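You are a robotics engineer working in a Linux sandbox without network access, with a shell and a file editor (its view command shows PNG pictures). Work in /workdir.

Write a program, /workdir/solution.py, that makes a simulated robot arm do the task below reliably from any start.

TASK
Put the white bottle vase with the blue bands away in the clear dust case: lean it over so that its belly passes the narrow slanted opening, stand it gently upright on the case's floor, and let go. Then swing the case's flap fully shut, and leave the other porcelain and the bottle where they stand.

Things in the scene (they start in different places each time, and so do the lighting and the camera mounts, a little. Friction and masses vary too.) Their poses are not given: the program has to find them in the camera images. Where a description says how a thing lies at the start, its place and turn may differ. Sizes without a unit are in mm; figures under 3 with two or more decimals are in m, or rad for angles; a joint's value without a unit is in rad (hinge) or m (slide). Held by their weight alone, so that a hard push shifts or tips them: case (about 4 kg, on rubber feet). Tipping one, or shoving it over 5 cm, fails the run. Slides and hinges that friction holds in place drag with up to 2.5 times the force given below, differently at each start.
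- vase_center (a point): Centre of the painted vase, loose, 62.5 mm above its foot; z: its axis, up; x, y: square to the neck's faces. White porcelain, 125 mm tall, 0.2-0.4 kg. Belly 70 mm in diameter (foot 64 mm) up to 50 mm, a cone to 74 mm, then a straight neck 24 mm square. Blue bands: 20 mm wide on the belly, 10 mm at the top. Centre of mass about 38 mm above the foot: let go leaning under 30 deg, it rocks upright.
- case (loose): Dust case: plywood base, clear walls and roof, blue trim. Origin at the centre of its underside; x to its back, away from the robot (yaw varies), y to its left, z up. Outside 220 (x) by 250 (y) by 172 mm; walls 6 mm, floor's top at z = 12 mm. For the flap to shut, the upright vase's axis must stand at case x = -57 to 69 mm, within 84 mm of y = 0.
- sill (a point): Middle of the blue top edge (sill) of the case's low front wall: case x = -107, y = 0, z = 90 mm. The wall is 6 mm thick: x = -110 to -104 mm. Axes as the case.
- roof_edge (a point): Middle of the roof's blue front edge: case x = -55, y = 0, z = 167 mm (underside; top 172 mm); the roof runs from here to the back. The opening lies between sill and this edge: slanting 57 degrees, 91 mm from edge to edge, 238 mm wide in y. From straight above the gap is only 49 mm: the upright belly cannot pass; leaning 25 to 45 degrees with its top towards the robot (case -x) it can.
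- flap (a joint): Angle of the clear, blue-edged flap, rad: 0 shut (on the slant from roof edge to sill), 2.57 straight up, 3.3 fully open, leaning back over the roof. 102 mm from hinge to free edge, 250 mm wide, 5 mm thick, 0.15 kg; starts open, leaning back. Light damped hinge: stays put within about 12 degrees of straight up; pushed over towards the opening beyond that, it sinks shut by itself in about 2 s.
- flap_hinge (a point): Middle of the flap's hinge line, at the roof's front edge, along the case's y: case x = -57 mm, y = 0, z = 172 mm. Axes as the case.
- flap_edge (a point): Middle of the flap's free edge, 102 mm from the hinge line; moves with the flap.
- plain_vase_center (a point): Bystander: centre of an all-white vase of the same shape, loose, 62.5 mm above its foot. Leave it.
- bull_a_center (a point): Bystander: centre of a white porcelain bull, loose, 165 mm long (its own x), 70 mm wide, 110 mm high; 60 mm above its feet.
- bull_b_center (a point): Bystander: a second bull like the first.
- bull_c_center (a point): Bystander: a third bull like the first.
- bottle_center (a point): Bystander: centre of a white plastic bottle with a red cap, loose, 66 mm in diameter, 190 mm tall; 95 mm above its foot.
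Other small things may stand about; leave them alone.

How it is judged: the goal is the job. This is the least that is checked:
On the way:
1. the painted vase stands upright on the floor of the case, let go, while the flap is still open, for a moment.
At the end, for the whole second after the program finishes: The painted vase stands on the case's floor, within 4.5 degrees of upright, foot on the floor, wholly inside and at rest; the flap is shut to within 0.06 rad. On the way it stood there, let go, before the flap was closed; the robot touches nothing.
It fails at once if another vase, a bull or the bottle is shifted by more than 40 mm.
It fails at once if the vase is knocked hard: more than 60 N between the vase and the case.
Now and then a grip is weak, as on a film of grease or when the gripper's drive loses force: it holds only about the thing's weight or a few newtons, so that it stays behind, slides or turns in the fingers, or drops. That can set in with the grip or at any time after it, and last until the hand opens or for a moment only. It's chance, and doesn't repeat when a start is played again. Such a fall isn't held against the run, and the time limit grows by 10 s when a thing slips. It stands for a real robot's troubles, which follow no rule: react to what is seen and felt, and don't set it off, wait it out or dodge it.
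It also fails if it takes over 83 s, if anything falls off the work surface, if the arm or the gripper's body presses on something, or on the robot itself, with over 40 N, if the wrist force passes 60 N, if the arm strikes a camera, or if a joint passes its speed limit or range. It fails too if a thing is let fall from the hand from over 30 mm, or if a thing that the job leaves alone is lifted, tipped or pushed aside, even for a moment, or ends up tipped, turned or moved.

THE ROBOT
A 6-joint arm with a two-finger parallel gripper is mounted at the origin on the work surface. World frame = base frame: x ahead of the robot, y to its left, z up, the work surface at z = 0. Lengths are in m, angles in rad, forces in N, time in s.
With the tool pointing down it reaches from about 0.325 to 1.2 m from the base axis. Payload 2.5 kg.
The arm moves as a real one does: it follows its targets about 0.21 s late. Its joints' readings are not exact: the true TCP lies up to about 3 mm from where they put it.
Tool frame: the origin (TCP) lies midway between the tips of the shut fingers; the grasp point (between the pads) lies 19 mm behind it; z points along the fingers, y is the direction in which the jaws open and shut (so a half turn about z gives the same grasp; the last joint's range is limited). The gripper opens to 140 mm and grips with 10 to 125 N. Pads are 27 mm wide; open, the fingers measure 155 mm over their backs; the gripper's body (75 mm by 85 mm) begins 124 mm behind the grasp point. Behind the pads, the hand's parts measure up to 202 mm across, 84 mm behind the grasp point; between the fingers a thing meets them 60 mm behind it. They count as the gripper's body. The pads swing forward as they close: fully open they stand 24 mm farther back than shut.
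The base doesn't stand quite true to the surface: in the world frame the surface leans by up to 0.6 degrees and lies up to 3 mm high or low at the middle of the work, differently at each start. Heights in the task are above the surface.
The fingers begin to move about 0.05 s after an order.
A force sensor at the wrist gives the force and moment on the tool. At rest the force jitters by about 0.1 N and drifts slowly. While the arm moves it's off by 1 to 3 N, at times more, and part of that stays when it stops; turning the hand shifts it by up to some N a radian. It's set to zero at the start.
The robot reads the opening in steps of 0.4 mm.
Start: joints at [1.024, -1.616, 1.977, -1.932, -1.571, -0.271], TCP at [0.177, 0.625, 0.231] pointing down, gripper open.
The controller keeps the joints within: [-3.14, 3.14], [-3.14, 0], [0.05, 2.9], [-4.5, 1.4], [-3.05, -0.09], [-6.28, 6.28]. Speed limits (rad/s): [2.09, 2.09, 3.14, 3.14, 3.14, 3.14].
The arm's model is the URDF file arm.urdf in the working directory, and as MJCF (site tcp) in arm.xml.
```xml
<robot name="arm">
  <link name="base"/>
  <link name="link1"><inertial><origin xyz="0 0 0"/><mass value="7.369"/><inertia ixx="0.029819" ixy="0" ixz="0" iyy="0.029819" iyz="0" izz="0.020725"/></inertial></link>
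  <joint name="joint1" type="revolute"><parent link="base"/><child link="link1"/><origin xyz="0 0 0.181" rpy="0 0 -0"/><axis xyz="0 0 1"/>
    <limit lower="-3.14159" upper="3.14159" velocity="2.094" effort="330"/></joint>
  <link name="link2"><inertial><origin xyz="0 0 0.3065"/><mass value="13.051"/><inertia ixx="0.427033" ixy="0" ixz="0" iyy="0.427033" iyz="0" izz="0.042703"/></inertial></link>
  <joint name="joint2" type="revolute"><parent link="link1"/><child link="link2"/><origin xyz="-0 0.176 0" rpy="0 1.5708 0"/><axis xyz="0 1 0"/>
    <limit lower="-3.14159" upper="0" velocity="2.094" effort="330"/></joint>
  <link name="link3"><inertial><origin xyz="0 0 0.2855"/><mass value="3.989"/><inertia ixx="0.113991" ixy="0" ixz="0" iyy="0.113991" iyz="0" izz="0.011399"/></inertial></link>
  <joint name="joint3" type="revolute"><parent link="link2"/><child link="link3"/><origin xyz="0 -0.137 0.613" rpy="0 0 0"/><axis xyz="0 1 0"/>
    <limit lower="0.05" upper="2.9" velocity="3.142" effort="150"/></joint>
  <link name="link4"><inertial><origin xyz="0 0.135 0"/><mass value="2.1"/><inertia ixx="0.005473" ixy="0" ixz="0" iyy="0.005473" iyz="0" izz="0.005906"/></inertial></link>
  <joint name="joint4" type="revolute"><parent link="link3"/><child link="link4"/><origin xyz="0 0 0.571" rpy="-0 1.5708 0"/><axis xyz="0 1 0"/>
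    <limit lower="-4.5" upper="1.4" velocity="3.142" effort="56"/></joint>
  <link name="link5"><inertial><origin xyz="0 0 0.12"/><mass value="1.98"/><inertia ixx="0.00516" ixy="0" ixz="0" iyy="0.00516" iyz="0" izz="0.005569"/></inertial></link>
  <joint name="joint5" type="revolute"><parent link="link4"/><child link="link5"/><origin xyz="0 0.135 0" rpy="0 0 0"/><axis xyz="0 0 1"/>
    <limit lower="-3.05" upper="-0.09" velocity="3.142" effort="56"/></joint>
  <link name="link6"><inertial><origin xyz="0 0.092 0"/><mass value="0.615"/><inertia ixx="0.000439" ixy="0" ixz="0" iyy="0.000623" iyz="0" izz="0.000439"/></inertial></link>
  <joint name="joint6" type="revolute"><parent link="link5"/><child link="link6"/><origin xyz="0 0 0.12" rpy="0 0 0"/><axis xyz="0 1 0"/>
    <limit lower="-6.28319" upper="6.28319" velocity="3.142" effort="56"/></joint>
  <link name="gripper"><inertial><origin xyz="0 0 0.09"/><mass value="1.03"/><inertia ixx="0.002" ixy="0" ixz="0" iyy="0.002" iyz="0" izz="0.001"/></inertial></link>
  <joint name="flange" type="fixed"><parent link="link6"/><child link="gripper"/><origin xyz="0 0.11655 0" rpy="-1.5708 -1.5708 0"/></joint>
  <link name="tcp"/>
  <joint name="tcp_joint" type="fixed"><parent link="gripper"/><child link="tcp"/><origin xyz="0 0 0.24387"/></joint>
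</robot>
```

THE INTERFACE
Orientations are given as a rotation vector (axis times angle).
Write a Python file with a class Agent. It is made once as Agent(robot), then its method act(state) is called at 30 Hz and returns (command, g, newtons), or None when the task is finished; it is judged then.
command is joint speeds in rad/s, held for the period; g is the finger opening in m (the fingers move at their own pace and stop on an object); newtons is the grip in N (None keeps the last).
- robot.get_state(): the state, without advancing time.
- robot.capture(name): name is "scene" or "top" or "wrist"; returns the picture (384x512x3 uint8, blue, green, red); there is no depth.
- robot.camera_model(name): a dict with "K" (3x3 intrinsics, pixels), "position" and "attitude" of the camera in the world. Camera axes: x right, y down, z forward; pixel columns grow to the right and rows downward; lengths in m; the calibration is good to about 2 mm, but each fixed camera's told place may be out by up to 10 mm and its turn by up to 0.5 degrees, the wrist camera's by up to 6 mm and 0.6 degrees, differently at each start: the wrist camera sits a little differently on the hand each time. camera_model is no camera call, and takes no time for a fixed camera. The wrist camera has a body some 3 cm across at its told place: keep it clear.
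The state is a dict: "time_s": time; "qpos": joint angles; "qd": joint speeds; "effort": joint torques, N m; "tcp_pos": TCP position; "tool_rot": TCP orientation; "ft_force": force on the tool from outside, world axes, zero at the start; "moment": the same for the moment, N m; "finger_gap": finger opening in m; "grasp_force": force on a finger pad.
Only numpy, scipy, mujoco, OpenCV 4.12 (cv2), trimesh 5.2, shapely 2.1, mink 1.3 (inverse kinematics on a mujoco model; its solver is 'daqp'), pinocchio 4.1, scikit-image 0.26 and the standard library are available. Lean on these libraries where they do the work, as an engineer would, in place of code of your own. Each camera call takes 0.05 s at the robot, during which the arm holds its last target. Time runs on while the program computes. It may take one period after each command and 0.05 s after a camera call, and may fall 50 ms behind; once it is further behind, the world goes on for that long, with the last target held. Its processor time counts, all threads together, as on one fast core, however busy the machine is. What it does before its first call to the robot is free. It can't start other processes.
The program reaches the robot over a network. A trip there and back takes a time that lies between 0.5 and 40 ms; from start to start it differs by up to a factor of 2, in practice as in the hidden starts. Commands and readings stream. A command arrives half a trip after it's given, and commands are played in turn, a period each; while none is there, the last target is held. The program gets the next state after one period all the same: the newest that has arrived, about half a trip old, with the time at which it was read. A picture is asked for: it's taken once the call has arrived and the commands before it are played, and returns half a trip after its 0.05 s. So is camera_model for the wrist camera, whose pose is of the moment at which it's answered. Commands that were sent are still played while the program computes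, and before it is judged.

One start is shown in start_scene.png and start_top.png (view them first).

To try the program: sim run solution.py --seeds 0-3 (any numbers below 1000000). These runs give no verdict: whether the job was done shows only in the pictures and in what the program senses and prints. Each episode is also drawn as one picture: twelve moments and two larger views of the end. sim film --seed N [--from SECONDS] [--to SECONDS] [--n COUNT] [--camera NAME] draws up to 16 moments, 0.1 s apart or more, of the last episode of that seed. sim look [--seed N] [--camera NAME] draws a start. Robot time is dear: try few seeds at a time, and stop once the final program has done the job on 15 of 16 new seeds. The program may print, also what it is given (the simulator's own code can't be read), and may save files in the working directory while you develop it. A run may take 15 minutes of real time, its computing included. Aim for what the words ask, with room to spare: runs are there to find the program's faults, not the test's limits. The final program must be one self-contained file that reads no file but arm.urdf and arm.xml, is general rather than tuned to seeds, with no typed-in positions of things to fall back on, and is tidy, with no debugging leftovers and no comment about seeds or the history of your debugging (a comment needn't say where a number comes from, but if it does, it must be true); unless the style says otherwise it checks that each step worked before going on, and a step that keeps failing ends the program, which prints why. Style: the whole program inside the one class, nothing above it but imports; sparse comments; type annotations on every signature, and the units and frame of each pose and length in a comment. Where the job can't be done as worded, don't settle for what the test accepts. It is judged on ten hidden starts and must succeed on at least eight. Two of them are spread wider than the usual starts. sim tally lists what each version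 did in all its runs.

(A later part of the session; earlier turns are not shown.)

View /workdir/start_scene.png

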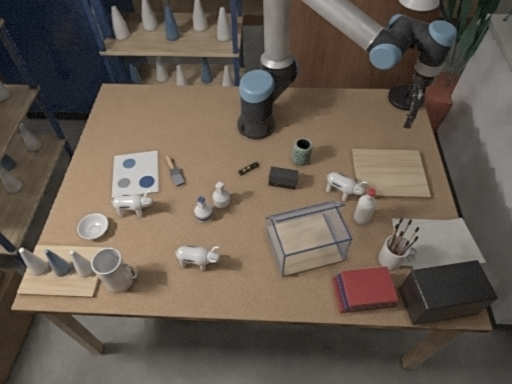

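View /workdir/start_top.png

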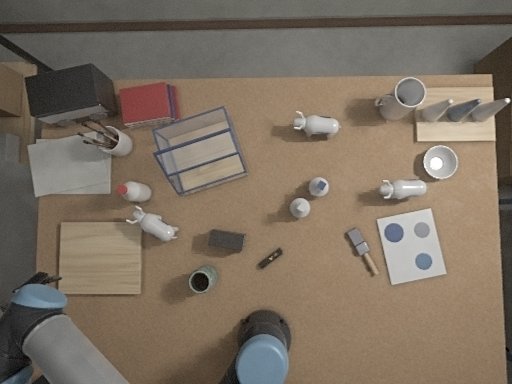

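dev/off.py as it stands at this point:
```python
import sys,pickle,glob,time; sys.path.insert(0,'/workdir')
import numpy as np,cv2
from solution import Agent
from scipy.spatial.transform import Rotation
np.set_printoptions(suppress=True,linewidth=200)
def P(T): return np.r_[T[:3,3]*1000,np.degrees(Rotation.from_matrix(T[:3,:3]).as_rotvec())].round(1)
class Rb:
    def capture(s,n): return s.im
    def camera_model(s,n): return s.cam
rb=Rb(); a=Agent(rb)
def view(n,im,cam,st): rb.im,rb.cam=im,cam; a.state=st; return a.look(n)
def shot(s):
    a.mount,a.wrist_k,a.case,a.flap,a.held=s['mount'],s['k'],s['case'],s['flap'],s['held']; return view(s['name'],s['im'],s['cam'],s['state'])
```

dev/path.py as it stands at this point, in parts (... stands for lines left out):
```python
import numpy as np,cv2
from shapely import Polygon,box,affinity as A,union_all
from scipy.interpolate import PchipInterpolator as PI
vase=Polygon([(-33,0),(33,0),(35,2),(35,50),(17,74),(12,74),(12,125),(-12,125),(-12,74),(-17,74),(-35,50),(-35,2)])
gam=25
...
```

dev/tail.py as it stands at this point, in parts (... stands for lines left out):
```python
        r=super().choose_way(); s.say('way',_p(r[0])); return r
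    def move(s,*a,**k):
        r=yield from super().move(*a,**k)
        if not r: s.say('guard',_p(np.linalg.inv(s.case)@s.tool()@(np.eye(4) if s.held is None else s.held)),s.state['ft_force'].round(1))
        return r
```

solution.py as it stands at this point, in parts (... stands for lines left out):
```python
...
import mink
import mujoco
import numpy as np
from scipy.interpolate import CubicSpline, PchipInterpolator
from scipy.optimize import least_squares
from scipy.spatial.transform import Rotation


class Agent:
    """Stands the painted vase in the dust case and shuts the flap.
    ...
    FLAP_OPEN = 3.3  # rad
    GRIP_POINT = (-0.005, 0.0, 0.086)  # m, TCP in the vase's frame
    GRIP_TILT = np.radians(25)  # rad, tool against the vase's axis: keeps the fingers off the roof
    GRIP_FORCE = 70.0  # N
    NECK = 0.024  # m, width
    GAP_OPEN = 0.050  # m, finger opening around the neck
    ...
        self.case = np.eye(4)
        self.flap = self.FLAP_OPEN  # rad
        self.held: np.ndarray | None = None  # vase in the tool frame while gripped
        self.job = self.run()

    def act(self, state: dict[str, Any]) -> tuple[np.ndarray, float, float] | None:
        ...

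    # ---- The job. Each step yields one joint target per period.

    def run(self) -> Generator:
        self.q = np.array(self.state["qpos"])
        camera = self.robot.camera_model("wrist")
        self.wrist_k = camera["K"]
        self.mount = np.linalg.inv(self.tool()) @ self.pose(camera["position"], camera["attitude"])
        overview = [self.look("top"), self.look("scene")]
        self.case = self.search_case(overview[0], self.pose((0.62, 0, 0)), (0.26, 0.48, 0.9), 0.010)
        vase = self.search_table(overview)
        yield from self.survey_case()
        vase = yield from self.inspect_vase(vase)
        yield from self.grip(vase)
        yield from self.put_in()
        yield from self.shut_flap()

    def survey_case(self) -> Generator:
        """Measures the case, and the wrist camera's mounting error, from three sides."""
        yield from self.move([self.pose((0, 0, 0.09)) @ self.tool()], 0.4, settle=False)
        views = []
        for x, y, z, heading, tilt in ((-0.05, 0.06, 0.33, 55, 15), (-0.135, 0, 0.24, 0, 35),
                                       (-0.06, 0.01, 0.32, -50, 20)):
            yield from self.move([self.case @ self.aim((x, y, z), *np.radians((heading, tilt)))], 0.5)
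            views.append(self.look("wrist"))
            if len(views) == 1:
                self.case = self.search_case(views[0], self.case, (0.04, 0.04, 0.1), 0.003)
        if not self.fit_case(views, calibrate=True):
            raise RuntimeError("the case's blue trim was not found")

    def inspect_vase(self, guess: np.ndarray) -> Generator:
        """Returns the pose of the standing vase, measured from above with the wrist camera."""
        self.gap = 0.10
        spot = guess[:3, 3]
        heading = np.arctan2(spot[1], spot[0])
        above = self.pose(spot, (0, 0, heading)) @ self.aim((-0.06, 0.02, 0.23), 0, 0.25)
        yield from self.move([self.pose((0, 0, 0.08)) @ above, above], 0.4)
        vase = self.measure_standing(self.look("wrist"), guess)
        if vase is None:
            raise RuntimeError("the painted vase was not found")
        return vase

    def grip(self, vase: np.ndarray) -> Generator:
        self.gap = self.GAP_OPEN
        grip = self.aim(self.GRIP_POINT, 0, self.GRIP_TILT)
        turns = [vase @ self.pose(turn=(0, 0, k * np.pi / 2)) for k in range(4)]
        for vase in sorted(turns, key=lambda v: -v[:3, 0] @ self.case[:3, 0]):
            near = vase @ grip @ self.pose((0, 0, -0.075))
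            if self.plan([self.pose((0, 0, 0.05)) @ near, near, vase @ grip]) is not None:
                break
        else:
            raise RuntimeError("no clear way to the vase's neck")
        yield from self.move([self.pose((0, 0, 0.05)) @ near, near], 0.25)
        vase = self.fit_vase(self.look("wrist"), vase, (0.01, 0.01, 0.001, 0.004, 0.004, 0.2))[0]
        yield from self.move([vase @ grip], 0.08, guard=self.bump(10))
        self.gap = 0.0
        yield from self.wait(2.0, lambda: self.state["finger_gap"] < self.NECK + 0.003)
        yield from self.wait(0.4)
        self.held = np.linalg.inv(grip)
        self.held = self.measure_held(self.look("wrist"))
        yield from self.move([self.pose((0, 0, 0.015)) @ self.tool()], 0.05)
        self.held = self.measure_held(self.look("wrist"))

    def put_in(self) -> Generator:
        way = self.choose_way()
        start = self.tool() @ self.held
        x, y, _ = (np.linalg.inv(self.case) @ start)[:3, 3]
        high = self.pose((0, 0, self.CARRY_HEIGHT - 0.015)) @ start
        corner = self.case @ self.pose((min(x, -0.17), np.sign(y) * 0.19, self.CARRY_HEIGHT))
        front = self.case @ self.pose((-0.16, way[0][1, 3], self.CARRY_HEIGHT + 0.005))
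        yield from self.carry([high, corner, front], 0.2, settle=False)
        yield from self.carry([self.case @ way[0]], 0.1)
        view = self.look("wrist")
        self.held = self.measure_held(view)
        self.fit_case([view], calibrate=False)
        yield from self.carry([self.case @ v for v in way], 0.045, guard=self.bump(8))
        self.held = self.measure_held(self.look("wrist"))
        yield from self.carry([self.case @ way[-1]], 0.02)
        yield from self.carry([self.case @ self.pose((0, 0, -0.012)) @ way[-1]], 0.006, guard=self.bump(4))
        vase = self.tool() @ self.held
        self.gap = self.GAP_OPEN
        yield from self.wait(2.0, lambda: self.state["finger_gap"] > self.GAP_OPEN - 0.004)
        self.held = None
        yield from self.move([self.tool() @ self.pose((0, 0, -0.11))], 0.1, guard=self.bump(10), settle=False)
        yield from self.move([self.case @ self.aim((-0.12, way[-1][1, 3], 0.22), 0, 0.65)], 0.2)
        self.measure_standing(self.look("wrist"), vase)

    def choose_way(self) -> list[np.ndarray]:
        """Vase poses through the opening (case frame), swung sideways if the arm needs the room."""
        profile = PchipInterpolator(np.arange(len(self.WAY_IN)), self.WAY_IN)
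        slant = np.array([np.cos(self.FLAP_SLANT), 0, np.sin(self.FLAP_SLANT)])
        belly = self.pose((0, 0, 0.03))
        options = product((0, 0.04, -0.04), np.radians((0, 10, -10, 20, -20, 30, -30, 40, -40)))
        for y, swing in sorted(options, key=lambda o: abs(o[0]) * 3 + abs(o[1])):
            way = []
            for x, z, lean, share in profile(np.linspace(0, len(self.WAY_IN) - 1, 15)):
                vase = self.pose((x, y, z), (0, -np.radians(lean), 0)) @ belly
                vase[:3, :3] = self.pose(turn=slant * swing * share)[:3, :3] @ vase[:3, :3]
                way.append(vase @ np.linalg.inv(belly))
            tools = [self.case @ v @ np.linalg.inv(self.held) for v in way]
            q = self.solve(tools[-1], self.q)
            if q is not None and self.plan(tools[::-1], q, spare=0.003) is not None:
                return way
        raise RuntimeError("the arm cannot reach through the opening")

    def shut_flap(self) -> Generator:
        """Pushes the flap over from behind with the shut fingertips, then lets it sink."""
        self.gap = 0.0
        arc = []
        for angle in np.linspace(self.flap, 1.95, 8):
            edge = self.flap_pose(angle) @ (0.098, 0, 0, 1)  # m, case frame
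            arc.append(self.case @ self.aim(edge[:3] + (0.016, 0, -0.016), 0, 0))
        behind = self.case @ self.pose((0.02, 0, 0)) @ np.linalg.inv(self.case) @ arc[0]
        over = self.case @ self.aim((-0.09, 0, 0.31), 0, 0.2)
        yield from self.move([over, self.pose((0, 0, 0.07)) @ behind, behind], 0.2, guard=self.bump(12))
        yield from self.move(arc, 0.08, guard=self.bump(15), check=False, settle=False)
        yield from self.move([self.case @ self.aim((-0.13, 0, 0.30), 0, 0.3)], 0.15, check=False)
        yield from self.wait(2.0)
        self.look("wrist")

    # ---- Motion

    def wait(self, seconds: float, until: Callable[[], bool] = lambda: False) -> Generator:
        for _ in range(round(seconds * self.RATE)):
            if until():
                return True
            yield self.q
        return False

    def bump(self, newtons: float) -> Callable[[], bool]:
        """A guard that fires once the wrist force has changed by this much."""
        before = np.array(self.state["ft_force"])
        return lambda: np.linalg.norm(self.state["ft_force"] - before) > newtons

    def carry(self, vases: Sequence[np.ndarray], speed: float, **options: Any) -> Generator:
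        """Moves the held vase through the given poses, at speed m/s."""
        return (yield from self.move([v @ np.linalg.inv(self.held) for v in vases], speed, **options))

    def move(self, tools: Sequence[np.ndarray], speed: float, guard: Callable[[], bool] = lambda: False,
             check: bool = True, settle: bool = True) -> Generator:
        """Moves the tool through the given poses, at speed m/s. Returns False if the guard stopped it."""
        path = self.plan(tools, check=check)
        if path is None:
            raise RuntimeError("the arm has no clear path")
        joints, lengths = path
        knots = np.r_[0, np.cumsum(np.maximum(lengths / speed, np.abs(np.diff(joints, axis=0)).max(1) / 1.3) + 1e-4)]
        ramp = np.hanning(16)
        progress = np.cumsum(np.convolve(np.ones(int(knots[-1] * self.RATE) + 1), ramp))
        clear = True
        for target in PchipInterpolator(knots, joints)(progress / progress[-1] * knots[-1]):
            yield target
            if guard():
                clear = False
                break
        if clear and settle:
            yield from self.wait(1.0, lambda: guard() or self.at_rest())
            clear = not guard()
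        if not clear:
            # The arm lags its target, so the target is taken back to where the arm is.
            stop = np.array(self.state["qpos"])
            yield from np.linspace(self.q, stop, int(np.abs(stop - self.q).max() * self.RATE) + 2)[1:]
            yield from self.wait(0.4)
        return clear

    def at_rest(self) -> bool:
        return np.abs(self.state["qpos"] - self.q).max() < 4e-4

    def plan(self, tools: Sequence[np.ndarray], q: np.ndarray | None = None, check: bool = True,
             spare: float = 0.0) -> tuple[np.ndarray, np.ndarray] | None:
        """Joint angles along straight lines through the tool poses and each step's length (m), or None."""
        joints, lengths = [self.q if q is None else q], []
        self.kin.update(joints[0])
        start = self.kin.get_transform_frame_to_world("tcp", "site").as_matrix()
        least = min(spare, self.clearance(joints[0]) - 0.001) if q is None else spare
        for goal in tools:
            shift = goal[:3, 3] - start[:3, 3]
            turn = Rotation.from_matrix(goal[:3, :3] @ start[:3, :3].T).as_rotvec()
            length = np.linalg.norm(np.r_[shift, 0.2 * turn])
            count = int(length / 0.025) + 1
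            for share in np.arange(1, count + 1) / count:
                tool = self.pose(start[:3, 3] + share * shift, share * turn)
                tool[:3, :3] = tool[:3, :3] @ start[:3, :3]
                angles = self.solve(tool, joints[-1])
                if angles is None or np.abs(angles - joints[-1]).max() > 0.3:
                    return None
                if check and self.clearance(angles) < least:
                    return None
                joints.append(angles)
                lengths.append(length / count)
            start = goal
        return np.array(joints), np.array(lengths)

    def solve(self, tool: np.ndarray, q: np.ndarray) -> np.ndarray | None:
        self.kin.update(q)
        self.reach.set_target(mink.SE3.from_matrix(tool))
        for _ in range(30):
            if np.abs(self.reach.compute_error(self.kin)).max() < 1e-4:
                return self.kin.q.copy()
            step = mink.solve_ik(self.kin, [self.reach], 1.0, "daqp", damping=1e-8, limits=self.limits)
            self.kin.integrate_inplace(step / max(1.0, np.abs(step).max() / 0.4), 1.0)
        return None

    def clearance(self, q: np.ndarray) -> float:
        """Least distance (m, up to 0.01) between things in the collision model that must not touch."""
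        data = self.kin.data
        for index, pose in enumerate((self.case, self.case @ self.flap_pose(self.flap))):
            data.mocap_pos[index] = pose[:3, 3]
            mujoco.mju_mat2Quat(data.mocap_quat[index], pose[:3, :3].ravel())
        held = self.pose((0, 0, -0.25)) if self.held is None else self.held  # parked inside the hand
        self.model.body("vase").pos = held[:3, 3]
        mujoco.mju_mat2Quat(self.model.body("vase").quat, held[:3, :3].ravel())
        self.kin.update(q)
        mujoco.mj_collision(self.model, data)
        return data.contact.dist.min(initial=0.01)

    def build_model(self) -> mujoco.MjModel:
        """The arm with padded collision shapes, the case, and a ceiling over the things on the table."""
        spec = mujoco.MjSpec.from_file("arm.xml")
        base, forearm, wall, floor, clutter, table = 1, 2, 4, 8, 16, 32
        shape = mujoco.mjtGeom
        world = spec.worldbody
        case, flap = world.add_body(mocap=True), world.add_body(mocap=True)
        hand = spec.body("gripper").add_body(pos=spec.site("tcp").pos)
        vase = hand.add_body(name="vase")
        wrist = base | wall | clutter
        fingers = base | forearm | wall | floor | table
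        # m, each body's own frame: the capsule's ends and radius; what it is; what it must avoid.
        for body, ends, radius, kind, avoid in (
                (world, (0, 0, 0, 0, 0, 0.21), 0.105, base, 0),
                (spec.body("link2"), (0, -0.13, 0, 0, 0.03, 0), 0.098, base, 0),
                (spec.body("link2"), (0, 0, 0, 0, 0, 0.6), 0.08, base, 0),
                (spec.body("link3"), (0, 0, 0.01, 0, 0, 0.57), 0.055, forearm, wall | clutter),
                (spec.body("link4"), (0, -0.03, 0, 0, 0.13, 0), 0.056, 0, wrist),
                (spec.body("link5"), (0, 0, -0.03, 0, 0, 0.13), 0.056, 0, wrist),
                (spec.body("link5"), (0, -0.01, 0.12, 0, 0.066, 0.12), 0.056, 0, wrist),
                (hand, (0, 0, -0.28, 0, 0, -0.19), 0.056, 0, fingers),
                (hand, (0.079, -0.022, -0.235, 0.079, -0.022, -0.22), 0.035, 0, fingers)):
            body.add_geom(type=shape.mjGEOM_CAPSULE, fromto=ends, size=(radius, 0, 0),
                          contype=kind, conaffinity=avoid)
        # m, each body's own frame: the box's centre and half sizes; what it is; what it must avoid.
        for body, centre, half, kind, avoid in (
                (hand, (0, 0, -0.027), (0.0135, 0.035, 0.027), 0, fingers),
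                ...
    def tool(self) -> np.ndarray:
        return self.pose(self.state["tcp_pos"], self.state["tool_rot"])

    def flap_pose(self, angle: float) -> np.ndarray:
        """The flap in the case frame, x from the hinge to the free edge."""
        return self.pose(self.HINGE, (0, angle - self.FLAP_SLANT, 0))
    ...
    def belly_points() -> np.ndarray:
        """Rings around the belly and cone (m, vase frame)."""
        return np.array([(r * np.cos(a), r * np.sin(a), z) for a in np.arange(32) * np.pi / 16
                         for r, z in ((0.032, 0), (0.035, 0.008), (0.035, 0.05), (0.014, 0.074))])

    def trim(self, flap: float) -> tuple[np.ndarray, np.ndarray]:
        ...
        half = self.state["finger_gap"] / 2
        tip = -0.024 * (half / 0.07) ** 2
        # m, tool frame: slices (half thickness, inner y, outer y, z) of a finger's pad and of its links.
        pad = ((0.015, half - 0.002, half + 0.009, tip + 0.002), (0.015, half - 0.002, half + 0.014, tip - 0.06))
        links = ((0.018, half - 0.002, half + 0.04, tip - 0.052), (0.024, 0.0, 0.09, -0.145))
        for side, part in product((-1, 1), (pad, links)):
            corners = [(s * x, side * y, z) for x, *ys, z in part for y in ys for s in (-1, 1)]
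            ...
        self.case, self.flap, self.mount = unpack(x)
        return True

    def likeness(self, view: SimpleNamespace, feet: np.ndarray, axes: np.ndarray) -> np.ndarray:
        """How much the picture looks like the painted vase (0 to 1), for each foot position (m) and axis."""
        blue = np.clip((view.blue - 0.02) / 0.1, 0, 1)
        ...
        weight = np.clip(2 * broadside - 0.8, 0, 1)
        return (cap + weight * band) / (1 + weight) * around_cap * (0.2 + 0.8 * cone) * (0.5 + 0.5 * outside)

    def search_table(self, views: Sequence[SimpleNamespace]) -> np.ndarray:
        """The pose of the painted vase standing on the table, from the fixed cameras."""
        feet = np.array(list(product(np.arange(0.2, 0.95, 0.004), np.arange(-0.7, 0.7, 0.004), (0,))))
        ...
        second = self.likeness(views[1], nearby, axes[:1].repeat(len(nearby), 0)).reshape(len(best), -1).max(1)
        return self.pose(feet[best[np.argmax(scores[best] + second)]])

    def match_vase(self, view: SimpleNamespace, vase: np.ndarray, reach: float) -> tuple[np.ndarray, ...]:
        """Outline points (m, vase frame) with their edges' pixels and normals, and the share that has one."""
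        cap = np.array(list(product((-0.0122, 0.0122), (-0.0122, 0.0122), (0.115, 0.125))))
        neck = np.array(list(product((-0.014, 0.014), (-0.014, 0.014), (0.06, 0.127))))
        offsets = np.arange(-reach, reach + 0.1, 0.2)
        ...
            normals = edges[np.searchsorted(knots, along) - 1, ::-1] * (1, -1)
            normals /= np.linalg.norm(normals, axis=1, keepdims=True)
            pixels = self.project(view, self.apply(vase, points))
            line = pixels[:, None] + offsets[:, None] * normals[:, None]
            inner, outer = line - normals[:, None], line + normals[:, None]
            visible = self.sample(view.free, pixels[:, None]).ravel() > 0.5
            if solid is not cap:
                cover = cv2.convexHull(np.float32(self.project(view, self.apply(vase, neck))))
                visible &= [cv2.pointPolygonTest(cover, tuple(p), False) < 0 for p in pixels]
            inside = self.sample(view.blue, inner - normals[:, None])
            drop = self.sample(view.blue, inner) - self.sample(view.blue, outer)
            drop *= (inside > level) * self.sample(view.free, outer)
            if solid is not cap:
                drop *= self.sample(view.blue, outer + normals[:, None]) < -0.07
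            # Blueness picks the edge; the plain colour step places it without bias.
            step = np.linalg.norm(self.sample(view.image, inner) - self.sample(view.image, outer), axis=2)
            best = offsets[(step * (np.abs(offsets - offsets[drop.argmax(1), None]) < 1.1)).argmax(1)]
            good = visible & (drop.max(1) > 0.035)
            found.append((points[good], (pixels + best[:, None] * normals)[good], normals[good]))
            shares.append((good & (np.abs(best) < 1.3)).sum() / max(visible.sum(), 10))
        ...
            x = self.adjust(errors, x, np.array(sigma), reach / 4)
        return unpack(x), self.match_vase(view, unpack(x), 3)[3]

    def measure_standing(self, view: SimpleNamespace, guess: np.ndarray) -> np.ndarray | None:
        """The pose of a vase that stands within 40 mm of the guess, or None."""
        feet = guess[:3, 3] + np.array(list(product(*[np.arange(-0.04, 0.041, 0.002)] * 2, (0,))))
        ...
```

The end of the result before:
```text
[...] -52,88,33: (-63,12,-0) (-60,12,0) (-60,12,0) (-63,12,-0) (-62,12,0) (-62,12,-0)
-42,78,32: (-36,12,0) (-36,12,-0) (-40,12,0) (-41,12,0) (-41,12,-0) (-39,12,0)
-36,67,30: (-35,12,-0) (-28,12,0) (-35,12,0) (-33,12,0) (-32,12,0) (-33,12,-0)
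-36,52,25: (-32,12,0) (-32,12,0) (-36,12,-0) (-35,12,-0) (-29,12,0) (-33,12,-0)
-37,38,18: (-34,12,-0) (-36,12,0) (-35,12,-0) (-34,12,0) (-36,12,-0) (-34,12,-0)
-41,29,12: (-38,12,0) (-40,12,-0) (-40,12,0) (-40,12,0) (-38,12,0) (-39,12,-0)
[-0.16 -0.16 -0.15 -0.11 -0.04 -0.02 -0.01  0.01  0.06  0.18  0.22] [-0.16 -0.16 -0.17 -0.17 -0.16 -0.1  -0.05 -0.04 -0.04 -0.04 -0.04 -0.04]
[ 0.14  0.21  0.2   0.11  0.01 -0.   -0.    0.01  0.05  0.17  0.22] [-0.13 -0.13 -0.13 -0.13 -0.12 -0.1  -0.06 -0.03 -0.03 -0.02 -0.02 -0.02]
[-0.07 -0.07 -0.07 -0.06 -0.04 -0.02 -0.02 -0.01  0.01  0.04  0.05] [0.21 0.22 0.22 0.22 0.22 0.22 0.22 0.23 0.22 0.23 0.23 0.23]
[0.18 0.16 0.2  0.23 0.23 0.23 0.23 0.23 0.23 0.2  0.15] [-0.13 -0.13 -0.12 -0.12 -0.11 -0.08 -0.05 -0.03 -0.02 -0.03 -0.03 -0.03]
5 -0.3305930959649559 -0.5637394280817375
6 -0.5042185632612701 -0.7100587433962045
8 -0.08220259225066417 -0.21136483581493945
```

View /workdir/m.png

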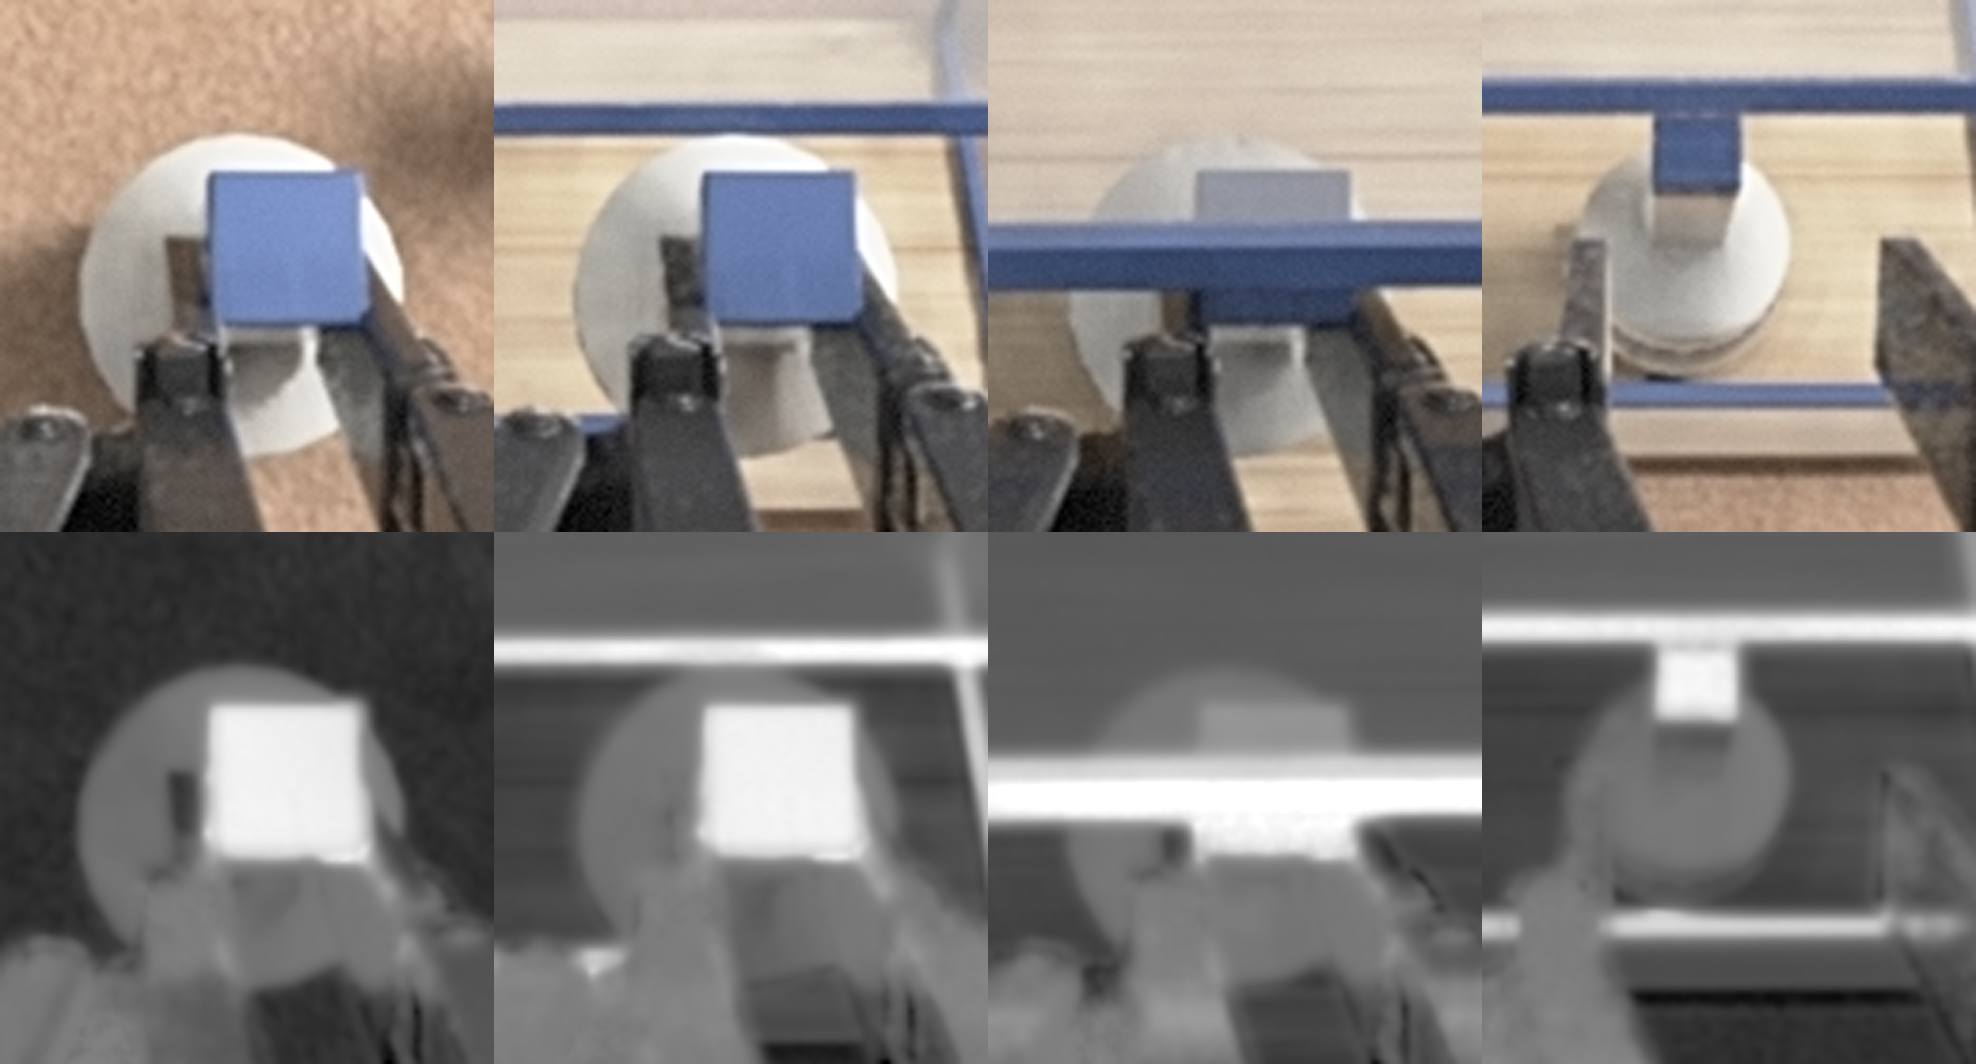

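```bash
cd /workdir; cp solution.py dev/v1.py; cat > dev/edit1.py <<'E'
s=open('dev/v1.py').read()
def between(a,b,new):
    global s
    i=s.index(a); j=s.index(b,i) if b else len(s); s=s[:i]+new+s[j:]
def rep(a,b):
    global s
    assert s.count(a)==1,a; s=s.replace(a,b)
rep("import CubicSpline, PchipInterpolator","import PchipInterpolator")
rep("import Rotation\n","import Rotation\nfrom shapely import LineString, box\n")
rep("GRIP_FORCE = 70.0","GRIP_FORCE = 60.0")
rep("    # Way in:","    SAFE_HEIGHT = 0.28  # m, TCP above the table: clears the open flap\n    # Way in:")
rep("        self.job = self.run()","        self.home = np.eye(4)  # where the vase last stood on the table\n        self.job = self.run()")
between("    def run(self)","    def choose_way",'''    def run(self) -> Generator:
        self.q = np.array(self.state["qpos"])
        camera = self.robot.camera_model("wrist")
        self.wrist_k = camera["K"]
        self.mount = np.linalg.inv(self.tool()) @ self.pose(camera["position"], camera["attitude"])
        aside = self.pose((0, 0, 0.09)) @ self.tool()
        overview = self.look("top"), self.look("scene")
        self.case = self.search_case(overview[0], self.pose((0.62, 0, 0)), (0.26, 0.48, 0.9), 0.010)
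        vase = self.search_table(*overview, anyhow=False)
        yield from self.move([aside], 0.4, settle=False)
        yield from self.survey_case()
        for _ in range(7):
            vase = yield from self.locate_vase(vase, aside)
            place = self.place_of(vase)
            if place == "stowed":
                yield from self.shut_flap()
                return
            if place == "table":
                self.home = vase
            if (yield from self.grip(vase)):
                if place == "lying":
                    yield from self.stand_on_table(self.apply(vase, np.array((0, 0, 0.04))))
                elif place == "inside":
                    yield from self.push_deeper()
                elif place == "perched" or (yield from self.lift()):
                    yield from self.put_in()
            vase = yield from self.let_go(vase)
        raise RuntimeError("the vase is still not in the case after repeated tries")

    def survey_case(self) -> Generator:
        """Measures the case, and the wrist camera's mounting error, from three sides."""
        # The TCP (m, case frame), then the tool's heading and tilt (degrees).
        stations = ((-0.07, -0.01, 0.33, 55, 15), (-0.135, 0, 0.24, 0, 35), (-0.06, 0.02, 0.32, -50, 20))
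        for _ in range(2):
            views = []
            for x, y, z, heading, tilt in stations:
                yield from self.travel(self.case @ self.aim((x, y, z), *np.radians((heading, tilt))), 0.5)
                views.append(self.look("wrist"))
                if len(views) == 1:
                    self.case = self.search_case(views[0], self.case, (0.04, 0.04, 0.1), 0.003)
            if self.fit_case(views, calibrate=True):
                return
        raise RuntimeError("the case's blue trim was not found")

    def locate_vase(self, guess: np.ndarray, aside: np.ndarray) -> Generator:
        """Returns the vase's pose as the wrist camera sees it, looking ever farther around the guess."""
        self.gap = self.GAP_OPEN
        for stage in ("close", "far", "fixed cameras"):
            if stage == "far":
                yield from self.travel(self.above(guess, 0.42), 0.4)
                view = self.look("wrist")
                found = self.measure_vase(view, guess, 0.4, anyhow=True)
                if found is None:
                    continue
                guess = found
            if stage == "fixed cameras":
                yield from self.travel(aside, 0.5)
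                guess = self.search_table(self.look("top"), self.look("scene"), anyhow=True)
            station = self.above(guess, self.SAFE_HEIGHT)
            if self.place_of(guess) in ("inside", "stowed"):
                side = np.clip(self.in_case(guess)[1, 3], -0.05, 0.05)
                station = self.case @ self.aim((-0.125, side + 0.02, 0.19), 0, 0.65)
            yield from self.travel(station, 0.35)
            view = self.look("wrist")
            for radius, anyhow in ((0.05, False), (0.2, True)):
                vase = self.measure_vase(view, guess, radius, anyhow)
                if vase is not None:
                    return vase
        raise RuntimeError("the painted vase was not found")

    def place_of(self, vase: np.ndarray) -> str:
        local = self.in_case(vase)
        x, y, z = local[:3, 3]
        if local[2, 2] < 0.5:
            return "lying"
        if abs(x) > 0.125 or abs(y) > 0.125:
            return "table"
        if z > 0.06:
            return "perched"
        return "stowed" if -0.055 < x < 0.066 and abs(y) < 0.081 and z < 0.02 else "inside"

    def grip(self, vase: np.ndarray) -> Generator:
        """Closes the fingers on the neck. Returns whether they hold it."""
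        for turned, grip in self.grip_options(vase):
            near = turned @ grip @ self.pose((0, 0, -0.075))
            if self.plan([self.raised(self.tool()), self.raised(near), near, turned @ grip]) is not None:
                break
        else:
            raise RuntimeError("there is no clear way to the vase's neck")
        yield from self.move([self.raised(self.tool()), self.raised(near), near], 0.3)
        closer, quality = self.fit_vase(self.look("wrist"), vase, (0.003, 0.003, 0.0005, 0.003, 0.003, 0.1))
        if quality > 0.5:
            turned = closer @ np.linalg.inv(vase) @ turned
        if not (yield from self.move([turned @ grip], 0.07, guard=self.bump(8), check=False)):
            return False
        self.gap = 0.0
        yield from self.wait(1.0, lambda: self.state["grasp_force"] > 0.8 * self.GRIP_FORCE)
        yield from self.wait(0.25)
        self.held = np.linalg.inv(grip)
        return not self.weak()

    def grip_options(self, vase: np.ndarray) -> list[tuple[np.ndarray, np.ndarray]]:
        """The vase's pose turned about its axis, each with a tool pose in that frame; the best first."""
        def facing(direction: np.ndarray) -> np.ndarray:
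            x, y, _ = direction @ vase[:3, :3]
            return vase @ self.pose(turn=(0, 0, np.arctan2(y, x)))

        if self.place_of(vase) == "lying":
            return [(facing(-self.case[:3, 2]), self.aim((0, 0, 0.103), 0, tilt) @ self.pose((0, 0, 0.014)))
                    for tilt in np.radians((55, 70, 85, 42))]
        square = sorted((vase @ self.pose(turn=(0, 0, k * np.pi / 2)) for k in range(4)),
                        key=lambda v: -v[:3, 0] @ self.case[:3, 0])
        # Failing those, the closing fingers twist the neck square.
        twisted = [facing(self.case[:3, 0]) @ self.pose(turn=(0, 0, k * np.pi / 4)) for k in (0, 1, -1, 2, -2)]
        return [(v, self.aim(self.GRIP_POINT, 0, self.GRIP_TILT)) for v in square[:3] + twisted]

    def lift(self) -> Generator:
        """Lifts the vase off the table. Returns whether it came along; if not, it is set down again."""
        self.check_hold(self.look("wrist"))
        start = self.tool()
        yield from self.move([self.pose((0, 0, 0.015)) @ start], 0.05, guard=self.dropped, check=False)
        if not self.weak() and self.check_hold(self.look("wrist")) < 1:
            return True
        yield from self.touch_down(0.02, 0.012)
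        return False

    def put_in(self) -> Generator:
        """Takes the vase through the opening and stands it on the floor, or back on the table if it slips."""
        way = self.choose_way()
        if way is None:
            raise RuntimeError("the arm cannot reach through the opening")
        front = self.case @ self.pose((-0.15, way[0][1, 3], self.CARRY_HEIGHT + 0.005))
        bump = self.bump(12)
        clear = yield from self.carry(self.route(front), 0.22, guard=lambda: bump() or self.weak(), settle=False)
        if clear:
            clear = yield from self.carry([self.case @ way[0]], 0.12, guard=lambda: bump() or self.weak())
        if clear:
            view = self.look("wrist")
            clear = self.check_hold(view) < 2 and self.fit_case([view], calibrate=False)
        vases = [self.case @ v for v in way]
        if clear and self.plan([v @ np.linalg.inv(self.held) for v in vases]) is not None:
            bump = self.bump(8)
            clear = yield from self.carry(vases, 0.05, guard=lambda: bump() or self.dropped())
            if self.dropped():
                return
            foot = (self.tool() @ self.held)[:3, 3]
            index = int(np.argmin([np.linalg.norm(v[:3, 3] - foot) for v in vases]))
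            if way[index][2, 3] < 0.075:  # the belly is past the sill
                if not clear:
                    clear = yield from self.carry(vases[index:], 0.03, guard=self.bump(6), check=False)
                if clear:
                    yield from self.touch_down(0.016, 0.007)
                return
            yield from self.carry(vases[index::-1], 0.05, guard=self.bump(20), check=False)
        if not self.dropped():
            yield from self.put_back()

    def put_back(self) -> Generator:
        """Returns a vase that is slipping to where it stood, to grip it afresh."""
        local = self.in_case(self.tool() @ self.held)
        if local[2, 2] < 0.99:
            upright = self.case @ self.pose((min(local[0, 3], -0.16), local[1, 3], self.CARRY_HEIGHT + 0.01))
            yield from self.carry([upright], 0.12, guard=self.dropped, check=False)
        if not self.dropped():
            self.check_hold(self.look("wrist"))
            yield from self.stand_on_table(self.home[:3, 3])

    def stand_on_table(self, spot: np.ndarray) -> Generator:
        """Stands the held vase upright on the table, at or under a world point (m)."""
        x, y, _ = self.apply(np.linalg.inv(self.case), spot)
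        jaws = self.in_case(self.tool())[:3, 1]
        for turn in np.radians((0, 30, -30, 60, -60, 90, -90, 135, -135, 180)):
            goal = self.case @ self.pose((x, y, 0), (0, 0, np.arctan2(jaws[0], -jaws[1]) + turn))
            vases = self.route(goal)
            if self.plan([v @ np.linalg.inv(self.held) for v in vases + [goal]]) is not None:
                break
        else:
            raise RuntimeError("there is no clear way to stand the vase on the table")
        bump = self.bump(12)
        yield from self.carry(vases + [self.pose((0, 0, 0.035)) @ goal], 0.2, guard=lambda: bump() or self.dropped())
        yield from self.touch_down(self.in_case(self.tool() @ self.held)[2, 3] + 0.012, 0.02)

    def route(self, goal: np.ndarray) -> list[np.ndarray]:
        """Poses of the held vase up, around the case's front corner and on to above the goal."""
        start, end = self.in_case(self.tool() @ self.held), self.in_case(goal)
        if start[2, 2] > 0.9 and np.linalg.norm((start - end)[:2, 3]) < 0.02:
            return []
        if abs(start[1, 3]) < 0.125:
            start[0, 3] = min(start[0, 3], -0.125)
        start[2, 3] = max(start[2, 3], self.CARRY_HEIGHT)
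        end[2, 3] = max(end[2, 3], self.CARRY_HEIGHT)
        stops = [start, end]
        beside = max(start[1, 3], end[1, 3], key=abs)
        line = LineString([start[:2, 3], end[:2, 3]])
        if abs(beside) > 0.125 and line.distance(box(-0.09, -0.125, 0.11, 0.125)) < 0.055:
            corner = end.copy()
            corner[:2, 3] = -0.17, np.sign(beside) * 0.19
            stops.insert(1, corner)
        return [self.case @ stop for stop in stops]

    def push_deeper(self) -> Generator:
        """Moves a vase that stands in the case to where the flap clears it."""
        start = self.pose((0, 0, 0.006)) @ self.tool() @ self.held
        side = np.clip(self.in_case(start)[1, 3], -0.04, 0.04)
        goal = self.case @ self.pose((self.WAY_IN[-1, 0], side, self.WAY_IN[-1, 1]))
        yield from self.carry([start, goal], 0.03, guard=self.bump(12), check=False)
        yield from self.touch_down(0.016, 0.007)

    def touch_down(self, depth: float, speed: float) -> Generator:
        """Lowers the vase by up to depth m, at speed m/s, until the surface takes its weight."""
        if self.dropped():
            return
        bump = self.bump(3.5)
        goal = self.pose((0, 0, -depth)) @ self.tool()
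        yield from self.move([goal], speed, guard=lambda: bump() or self.dropped(), check=False)

    def let_go(self, guess: np.ndarray) -> Generator:
        """Opens the fingers and draws them back. Returns where the vase should be."""
        if self.held is not None:
            guess = self.tool() @ self.held
        self.held, self.gap = None, self.GAP_OPEN
        if not (yield from self.wait(2.0, lambda: self.state["finger_gap"] > self.GAP_OPEN - 0.004)):
            raise RuntimeError("the fingers do not open")
        for back in (0.09, 0.06, 0.03):
            goal = self.tool() @ self.pose((0, 0, -back))
            if self.plan([goal]) is not None:
                yield from self.move([goal], 0.1)
                break
        return guess

    def dropped(self) -> bool:
        return self.state["finger_gap"] < self.NECK / 2

    def weak(self) -> bool:
        return self.dropped() or self.state["grasp_force"] < self.GRIP_FORCE / 3

''')
rep("def choose_way(self) -> list[np.ndarray]:","def choose_way(self) -> list[np.ndarray] | None:")
rep('''                return way
        raise RuntimeError("the arm cannot reach through the opening")''','''                return way
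        return None''')
rep("q = self.solve(tools[-1], self.q)","q = self.solve(tools[-1], self.READY)")
rep("    # Way in:","    READY = np.array((0.0, -1.7, 2.3, -2.6, -1.57, 0.0))  # rad, joints: elbow up, tool ahead and down\n    # Way in:")
between("    def shut_flap","    # ---- Motion",'''    def shut_flap(self) -> Generator:
        """Pushes the flap over from behind with the shut fingertips, and watches it sink shut."""
        self.gap = 0.0
        station = self.case @ self.aim((-0.14, 0, 0.29), 0, 0.3)
        for _ in range(4):
            if self.flap > 2.2:
                arc = []
                for angle in np.linspace(self.flap, 1.95, 8):
                    edge = self.apply(self.flap_pose(angle), np.array((0.098, 0, 0)))  # m, case frame
                    arc.append(self.case @ self.aim(edge + (0.016, 0, -0.016), 0, 0))
                behind = self.pose(0.02 * self.case[:3, 0]) @ arc[0]
                over = self.case @ self.aim((-0.1, 0, 0.31), 0, 0.2)
                if (yield from self.move([over, self.pose((0, 0, 0.07)) @ behind, behind], 0.25, self.bump(12))):
                    yield from self.move(arc, 0.09, guard=self.bump(15), check=False, settle=False)
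                yield from self.move([self.pose((0, 0, 0.06)) @ self.tool(), station], 0.2, check=False)
            yield from self.wait(1.2)
            self.flap = self.measure_flap(self.look("wrist"))
            if self.flap < 0.05:
                return
        raise RuntimeError(f"the flap stays open by {self.flap:.2f} rad")

''')
rep('''    def carry(self''','''    def travel(self, goal: np.ndarray, speed: float) -> Generator:
        """Moves the empty hand to a tool pose over the things on the table, at speed m/s."""
        detour = [self.raised(self.tool()), self.raised(goal), goal]
        direct = min(self.tool()[2, 3], goal[2, 3]) > 0.17 and self.plan([goal], spare=0.009) is not None
        yield from self.move([goal] if direct else detour, speed)

    def carry(self''')
rep("min(spare, self.clearance(joints[0]) - 0.001) if q is None else spare","min(spare, self.clearance(joints[0]) - 0.001) if q is None else spare")
rep('''        base, forearm, wall''','''        spec.joint("joint2").range[0] = -2.45  # rad: keeps the elbow high and near the base
        base, forearm, wall''')
rep('''    def flap_pose(''','''    def in_case(self, pose: np.ndarray) -> np.ndarray:
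        """A world pose in the case frame."""
        return np.linalg.inv(self.case) @ pose

    def raised(self, tool: np.ndarray) -> np.ndarray:
        return self.pose((0, 0, max(0.0, self.SAFE_HEIGHT - tool[2, 3]))) @ tool

    def above(self, vase: np.ndarray, height: float) -> np.ndarray:
        """A tool pose, height m over the table, from which the camera looks straight down on the vase."""
        x, y, _ = self.apply(vase, np.array((0, 0, 0.05)))
        back = min(0.25 * height, np.hypot(x, y) - 0.38)  # m: the tool stays within the arm's reach
        return self.pose((x, y, 0), (0, 0, np.arctan2(y, x))) @ self.aim((-back, 0.02, height), 0, 0.22)

    def flap_pose(''')
rep("((0.032, 0), (0.035, 0.008), (0.035, 0.05), (0.014, 0.074))","((0.032, 0), (0.0346, 0.008), (0.0346, 0.05), (0.014, 0.074))")
rep("links = ((0.018, half - 0.002, half + 0.04, tip - 0.052), (0.024, 0.0, 0.09, -0.145))","links = ((0.014, half - 0.002, half + 0.04, tip - 0.056), (0.02, 0.0, 0.09, -0.145))")
rep("pad = ((0.015, half - 0.002, half + 0.009, tip + 0.002), (0.015,","pad = ((0.014, half - 0.002, half + 0.009, tip + 0.002), (0.014,")
rep('''    def likeness(''','''    def measure_flap(self, view: SimpleNamespace) -> float:
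        """The flap's angle (rad): the widest at which all three of its bars are seen."""
        self.fit_case([view], calibrate=False)
        angles = np.arange(-0.1, 3.45, 0.02)
        seen = []
        for angle in angles:
            bars = self.match_trim(view, self.case, angle, 1.0)[0].reshape(-1, 14)
            seen.append(bars[-3:].mean(1).min() > 0.6)
        if not any(seen):
            raise RuntimeError("the flap was not found")
        last = np.flatnonzero(seen)[-1]
        return float(angles[np.array(seen) & (angles > angles[last] - 0.15)].mean())

    def likeness(''')
between("    def search_table","    def match_vase",'''    def search_vase(self, view: SimpleNamespace, near: np.ndarray, radius: float,
                    anyhow: bool) -> list[tuple[float, np.ndarray]]:
        """Scores and poses of the likeliest vases within radius m of a pose: standing, or if anyhow, fallen too."""
        # The foot's height (m), the axis's turn away from upright (rad), both in the case frame.
        stances = [(0.0, (0, 0, 0)), (self.FLOOR, (0, 0, 0))]
        if anyhow:
            stances += [(0.088, (0, lean, 0)) for lean in (0.0, 0.1, 0.2, 0.3)]
            stances += [(0.035, np.pi / 2 * np.array((np.cos(a), np.sin(a), 0))) for a in np.arange(36) * np.pi / 18]
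        camera = self.in_case(view.camera)
        stride = max(1, round(0.003 * view.k[0, 0] / camera[2, 3]))
        rows, columns = np.nonzero((view.blue * view.free)[::stride, ::stride] > 0.03)
        rays = np.c_[columns * stride, rows * stride, np.ones(len(rows))] @ (camera[:3, :3] @ np.linalg.inv(view.k)).T
        poses = []
        for height, turn in stances:
            stance = self.pose(turn=turn)
            start = camera[:3, 3] - 0.122 * stance[:3, 2]
            feet = start + rays * (height - start[2]) / rays[:, 2:]
            middle = feet + 0.04 * stance[:3, 2]
            within = (np.abs(middle[:, :2]) < (0.125, 0.14)).all(1)
            keep = within == (height in (self.FLOOR, 0.088))
            keep &= np.linalg.norm((feet - self.in_case(near)[:3, 3])[:, :2], axis=1) < radius
            block = np.tile(stance, (keep.sum(), 1, 1))
            block[:, :3, 3] = feet[keep]
            poses.append(self.case @ block)
        poses = np.concatenate(poses)
        scores = self.likeness(view, poses[:, :3, 3], poses[:, :3, 2]) if len(poses) else np.zeros(0)
        found = []
        while len(found) < 4 and scores.max(initial=0) > 0.15:
            best = scores.argmax()
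            found.append((scores[best], poses[best]))
            scores[np.linalg.norm((poses - poses[best])[:, :3, 2:] @ (0.04, 1), axis=1) < 0.025] = 0
        return found

    def search_table(self, top: SimpleNamespace, scene: SimpleNamespace, anyhow: bool) -> np.ndarray:
        """The painted vase's pose, roughly, from the fixed cameras, which may disagree by some 20 mm."""
        shifts = np.array(list(product(*[np.arange(-0.024, 0.025, 0.004)] * 2, (0,))))
        found = [(score + self.likeness(scene, v[:3, 3] + shifts, np.tile(v[:3, 2], (len(shifts), 1))).max(), v)
                 for score, v in self.search_vase(top, self.case, 0.75, anyhow)]
        if not found:
            raise RuntimeError("the fixed cameras do not see the painted vase")
        return max(found, key=lambda f: f[0])[1]

''')
rep("(-0.0122, 0.0122), (-0.0122, 0.0122)","(-0.0119, 0.0119), (-0.0119, 0.0119)")
between("            line = pixels[:, None] + offsets","            best = offsets[",'''            line = pixels[:, None] + offsets[:, None] * normals[:, None]
            out = normals[:, None]
            # A gripped vase's top stands out in front of the fingers.
            free = np.ones_like(view.free) if solid is cap and self.held is not None else view.free
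            visible = self.sample(free, pixels[:, None]).ravel() > 0.5
            inside, outside = self.sample(view.blue, line - 2 * out), self.sample(view.blue, line + 2 * out)
            drop = (inside - outside) * (inside > level) * self.sample(free, line + out)
            if solid is not cap:
                cover = cv2.convexHull(np.float32(self.project(view, self.apply(vase, neck))))
                visible &= [cv2.pointPolygonTest(cover, tuple(p), False) < 0 for p in pixels]
                visible &= self.sample(view.blue, pixels[:, None] + 5 * out).ravel() < 0.05
                drop *= outside < -0.06
            # Blueness picks the edge; the plain colour step places it without bias.
            step = np.linalg.norm(self.sample(view.image, line - out) - self.sample(view.image, line + out), axis=2)
''')
rep("(drop.max(1) > 0.035)","(drop.max(1) > 0.04)")
between("    def measure_standing",None,'''    def measure_vase(self, view: SimpleNamespace, near: np.ndarray, radius: float, anyhow: bool) -> np.ndarray | None:
        """The pose of the vase at rest within radius m of a pose, or None."""
        fits = []
        for score, guess in self.search_vase(view, near, radius, anyhow):
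            sigma = {"lying": (0.002, 0.002, 0.004, 0.06, 0.06, 0.5), "perched": (0.004, 0.004, 0.002, 0.05, 0.05, 0.5)
                     }.get(self.place_of(guess), (0.01, 0.01, 0.0005, 0.004, 0.004, 0.5))
            for turn in np.radians((0, 30, 60)):
                vase, quality = self.fit_vase(view, guess @ self.pose(turn=(0, 0, turn)), sigma)
                if quality > 0.55 and score > 0.3:
                    fits.append((quality + score, vase))
        return max(fits, key=lambda f: f[0])[1] if fits else None

    def check_hold(self, view: SimpleNamespace) -> float:
        """Updates the vase's pose in the hand. Returns how far it moved, 1 being a slip beyond doubt."""
        before, neck = view.tool @ self.held, self.pose((0, 0, 0.1))
        sigma = (0.004, 0.002, 0.003, 0.01, 0.05, 0.03)
        vase, quality = self.fit_vase(view, before, sigma)
        if quality < 0.7:
            guesses = [before @ neck @ self.pose((0, 0, -slide), (0, turn, 0)) @ np.linalg.inv(neck)
                       for slide, turn in product((0, 0.012, 0.024), (-0.2, 0, 0.2, 0.4))]
            vase, quality = max([(vase, quality)] + [self.fit_vase(view, g, sigma) for g in guesses],
                                key=lambda f: f[1])
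        if quality < 0.5:
            return np.inf
        self.held = np.linalg.inv(view.tool) @ vase
        change = np.linalg.inv(before @ neck) @ vase @ neck
        return max(np.linalg.norm(change[:3, 3]) / 0.004, np.linalg.norm(change[:2, 2]) / 0.05)
''')
open('solution.py','w').write(s)
t=open('dev/tail.py').read()
i=t.index("    def measure_standing"); j=t.index("    def move(")
t=t[:i]+'''    def measure_vase(s,v,g,*k,**kw):
        r=super().measure_vase(v,g,*k,**kw); s.say('vase',k,None if r is None else (s.place_of(r),_p(s.in_case(r)),((r-g)[:3,3]*1000).round(1)),[round(float(f[1]),2) for f in s.shots[-1]['fits']]); return r
    def check_hold(s,v):
        r=super().check_hold(v); s.say('hold',round(r,2),_p(s.aim(s.GRIP_POINT,0,s.GRIP_TILT)@s.held),[round(float(f[1]),2) for f in s.shots[-1]['fits']],'gap',s.state['finger_gap'],round(s.state['grasp_force'],1)); return r
    def choose_way(s):
        r=super().choose_way(); s.say('way',r and _p(r[0])); return r
    def measure_flap(s,v):
        r=super().measure_flap(v); s.say('flap',round(r,3)); return r
'''+t[j:].replace("s.state['ft_force'].round(1))","s.state['ft_force'].round(1),s.state['finger_gap'],round(s.state['grasp_force']))")
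open('dev/tail.py','w').write(t)
E
python3 dev/edit1.py; cat > dev/t5.py <<'E'
from off import *
S=pickle.load(open(sorted(glob.glob('dev/d/r_*'))[0],'rb'))['shots']
t=time.time(); top=shot(S[0]); sc=shot(S[1]); a.case=S[3]['case']; print([(round(s,2),P(v)) for s,v in a.search_vase(top,a.case,.75,False)]); g=a.search_table(top,sc,False); print(P(g),time.time()-t); t=time.time()
print(P(a.search_table(top,sc,True)),time.time()-t)
for i,gg in((5,g),(6,g),(11,a.case@a.pose((-.049,0,.012)))):
  for rad,ah in((.05,False),(.3,True)):
    t=time.time(); v=shot(S[i]); r=a.measure_vase(v,gg,rad,ah); print(i,[round(float(s),2) for s,_ in a.search_vase(v,gg,rad,ah)],r is not None and (P(a.in_case(r)),a.match_vase(v,r,3)[3]),time.time()-t)
for i in(7,8,9):
    v=shot(S[i]); print(a.check_hold(v),P(a.aim(a.GRIP_POINT,0,a.GRIP_TILT)@a.held),a.match_vase(v,v.tool@a.held,3)[3])
for i in(3,4,11,12):
    t=time.time(); v=shot(S[i]); a.case=S[12]['case']; a.mount=S[12]['mount']; v=view('wrist',S[i]['im'],None,S[i]['state']); print(a.measure_flap(v),time.time()-t)
E
python3 dev/t5.py
```

```text
[(np.float64(0.78), array([ 488.6, -246.7,    0. ,    0. ,    0. ,   -9.7])), (np.float64(0.34), array([659. , -23.3,  12. ,   0. ,   0. ,  -9.7])), (np.float64(0.31), array([ 280.5, -535.3,    0. ,    0. ,    0. ,   -9.7])), (np.float64(0.28), array([705.8, 182.7,  12. ,   0. ,   0. ,  -9.7]))]
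[ 488.6 -246.7    0.     0.     0.    -9.7] 0.07575559616088867
[ 488.6 -246.7    0.     0.     0.    -9.7] 0.5419847965240479
5 [0.83] (array([ -95.5, -363.8,    0. ,   -0.2,   -0.1,    6.8]), np.float64(1.0)) 0.2411808967590332
5 [0.83, 0.34, 0.33, 0.33] (array([ -95.5, -363.8,    0. ,   -0.2,   -0.1,    6.8]), np.float64(1.0)) 0.6059000492095947
6 [0.84] (array([ -94.9, -363.8,   -0. ,   -0.2,   -0.1,    6.5]), np.float64(0.8538461538461539)) 0.10705447196960449
6 [0.84, 0.34, 0.29, 0.28] (array([ -94.9, -363.8,   -0. ,   -0.2,   -0.1,    6.5]), np.float64(0.8538461538461539)) 0.43826723098754883
11 [0.55, 0.29, 0.2, 0.18] (array([-49.1,   0.5,  12. ,  -0.1,   0.1,  -1.2]), np.float64(0.7124999999999999)) 0.3667619228363037
11 [0.56, 0.55, 0.39, 0.36] (array([-49.1,   0.5,  12. ,  -0.1,   0.1,  -1.2]), np.float64(0.7124999999999999)) 0.8083312511444092
0.9384788911019922 [-1.   0.8  3.6  0.4 -0.1 -0.3] 0.95
0.48321218117111303 [-1.   0.6  3.4  0.3 -0.1 -0.2] 0.9125
0.23968313053760681 [-2.3  1.1  2.7  0.7  0.6  0.7] 0.9375
3.3700000000000006 0.20195722579956055
Traceback (most recent call last):
  File "/workdir/dev/t5.py", line 11, in <module>
    t=time.time(); v=shot(S[i]); a.case=S[12]['case']; a.mount=S[12]['mount']; v=view('wrist',S[i]['im'],None,S[i]['state']); print(a.measure_flap(v),time.time()-t)
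                                                                                                                                    ~~~~~~~~~~~~~~^^^
  File "/workdir/solution.py", line 675, in measure_flap
    raise RuntimeError("the flap was not found")
RuntimeError: the flap was not found
```

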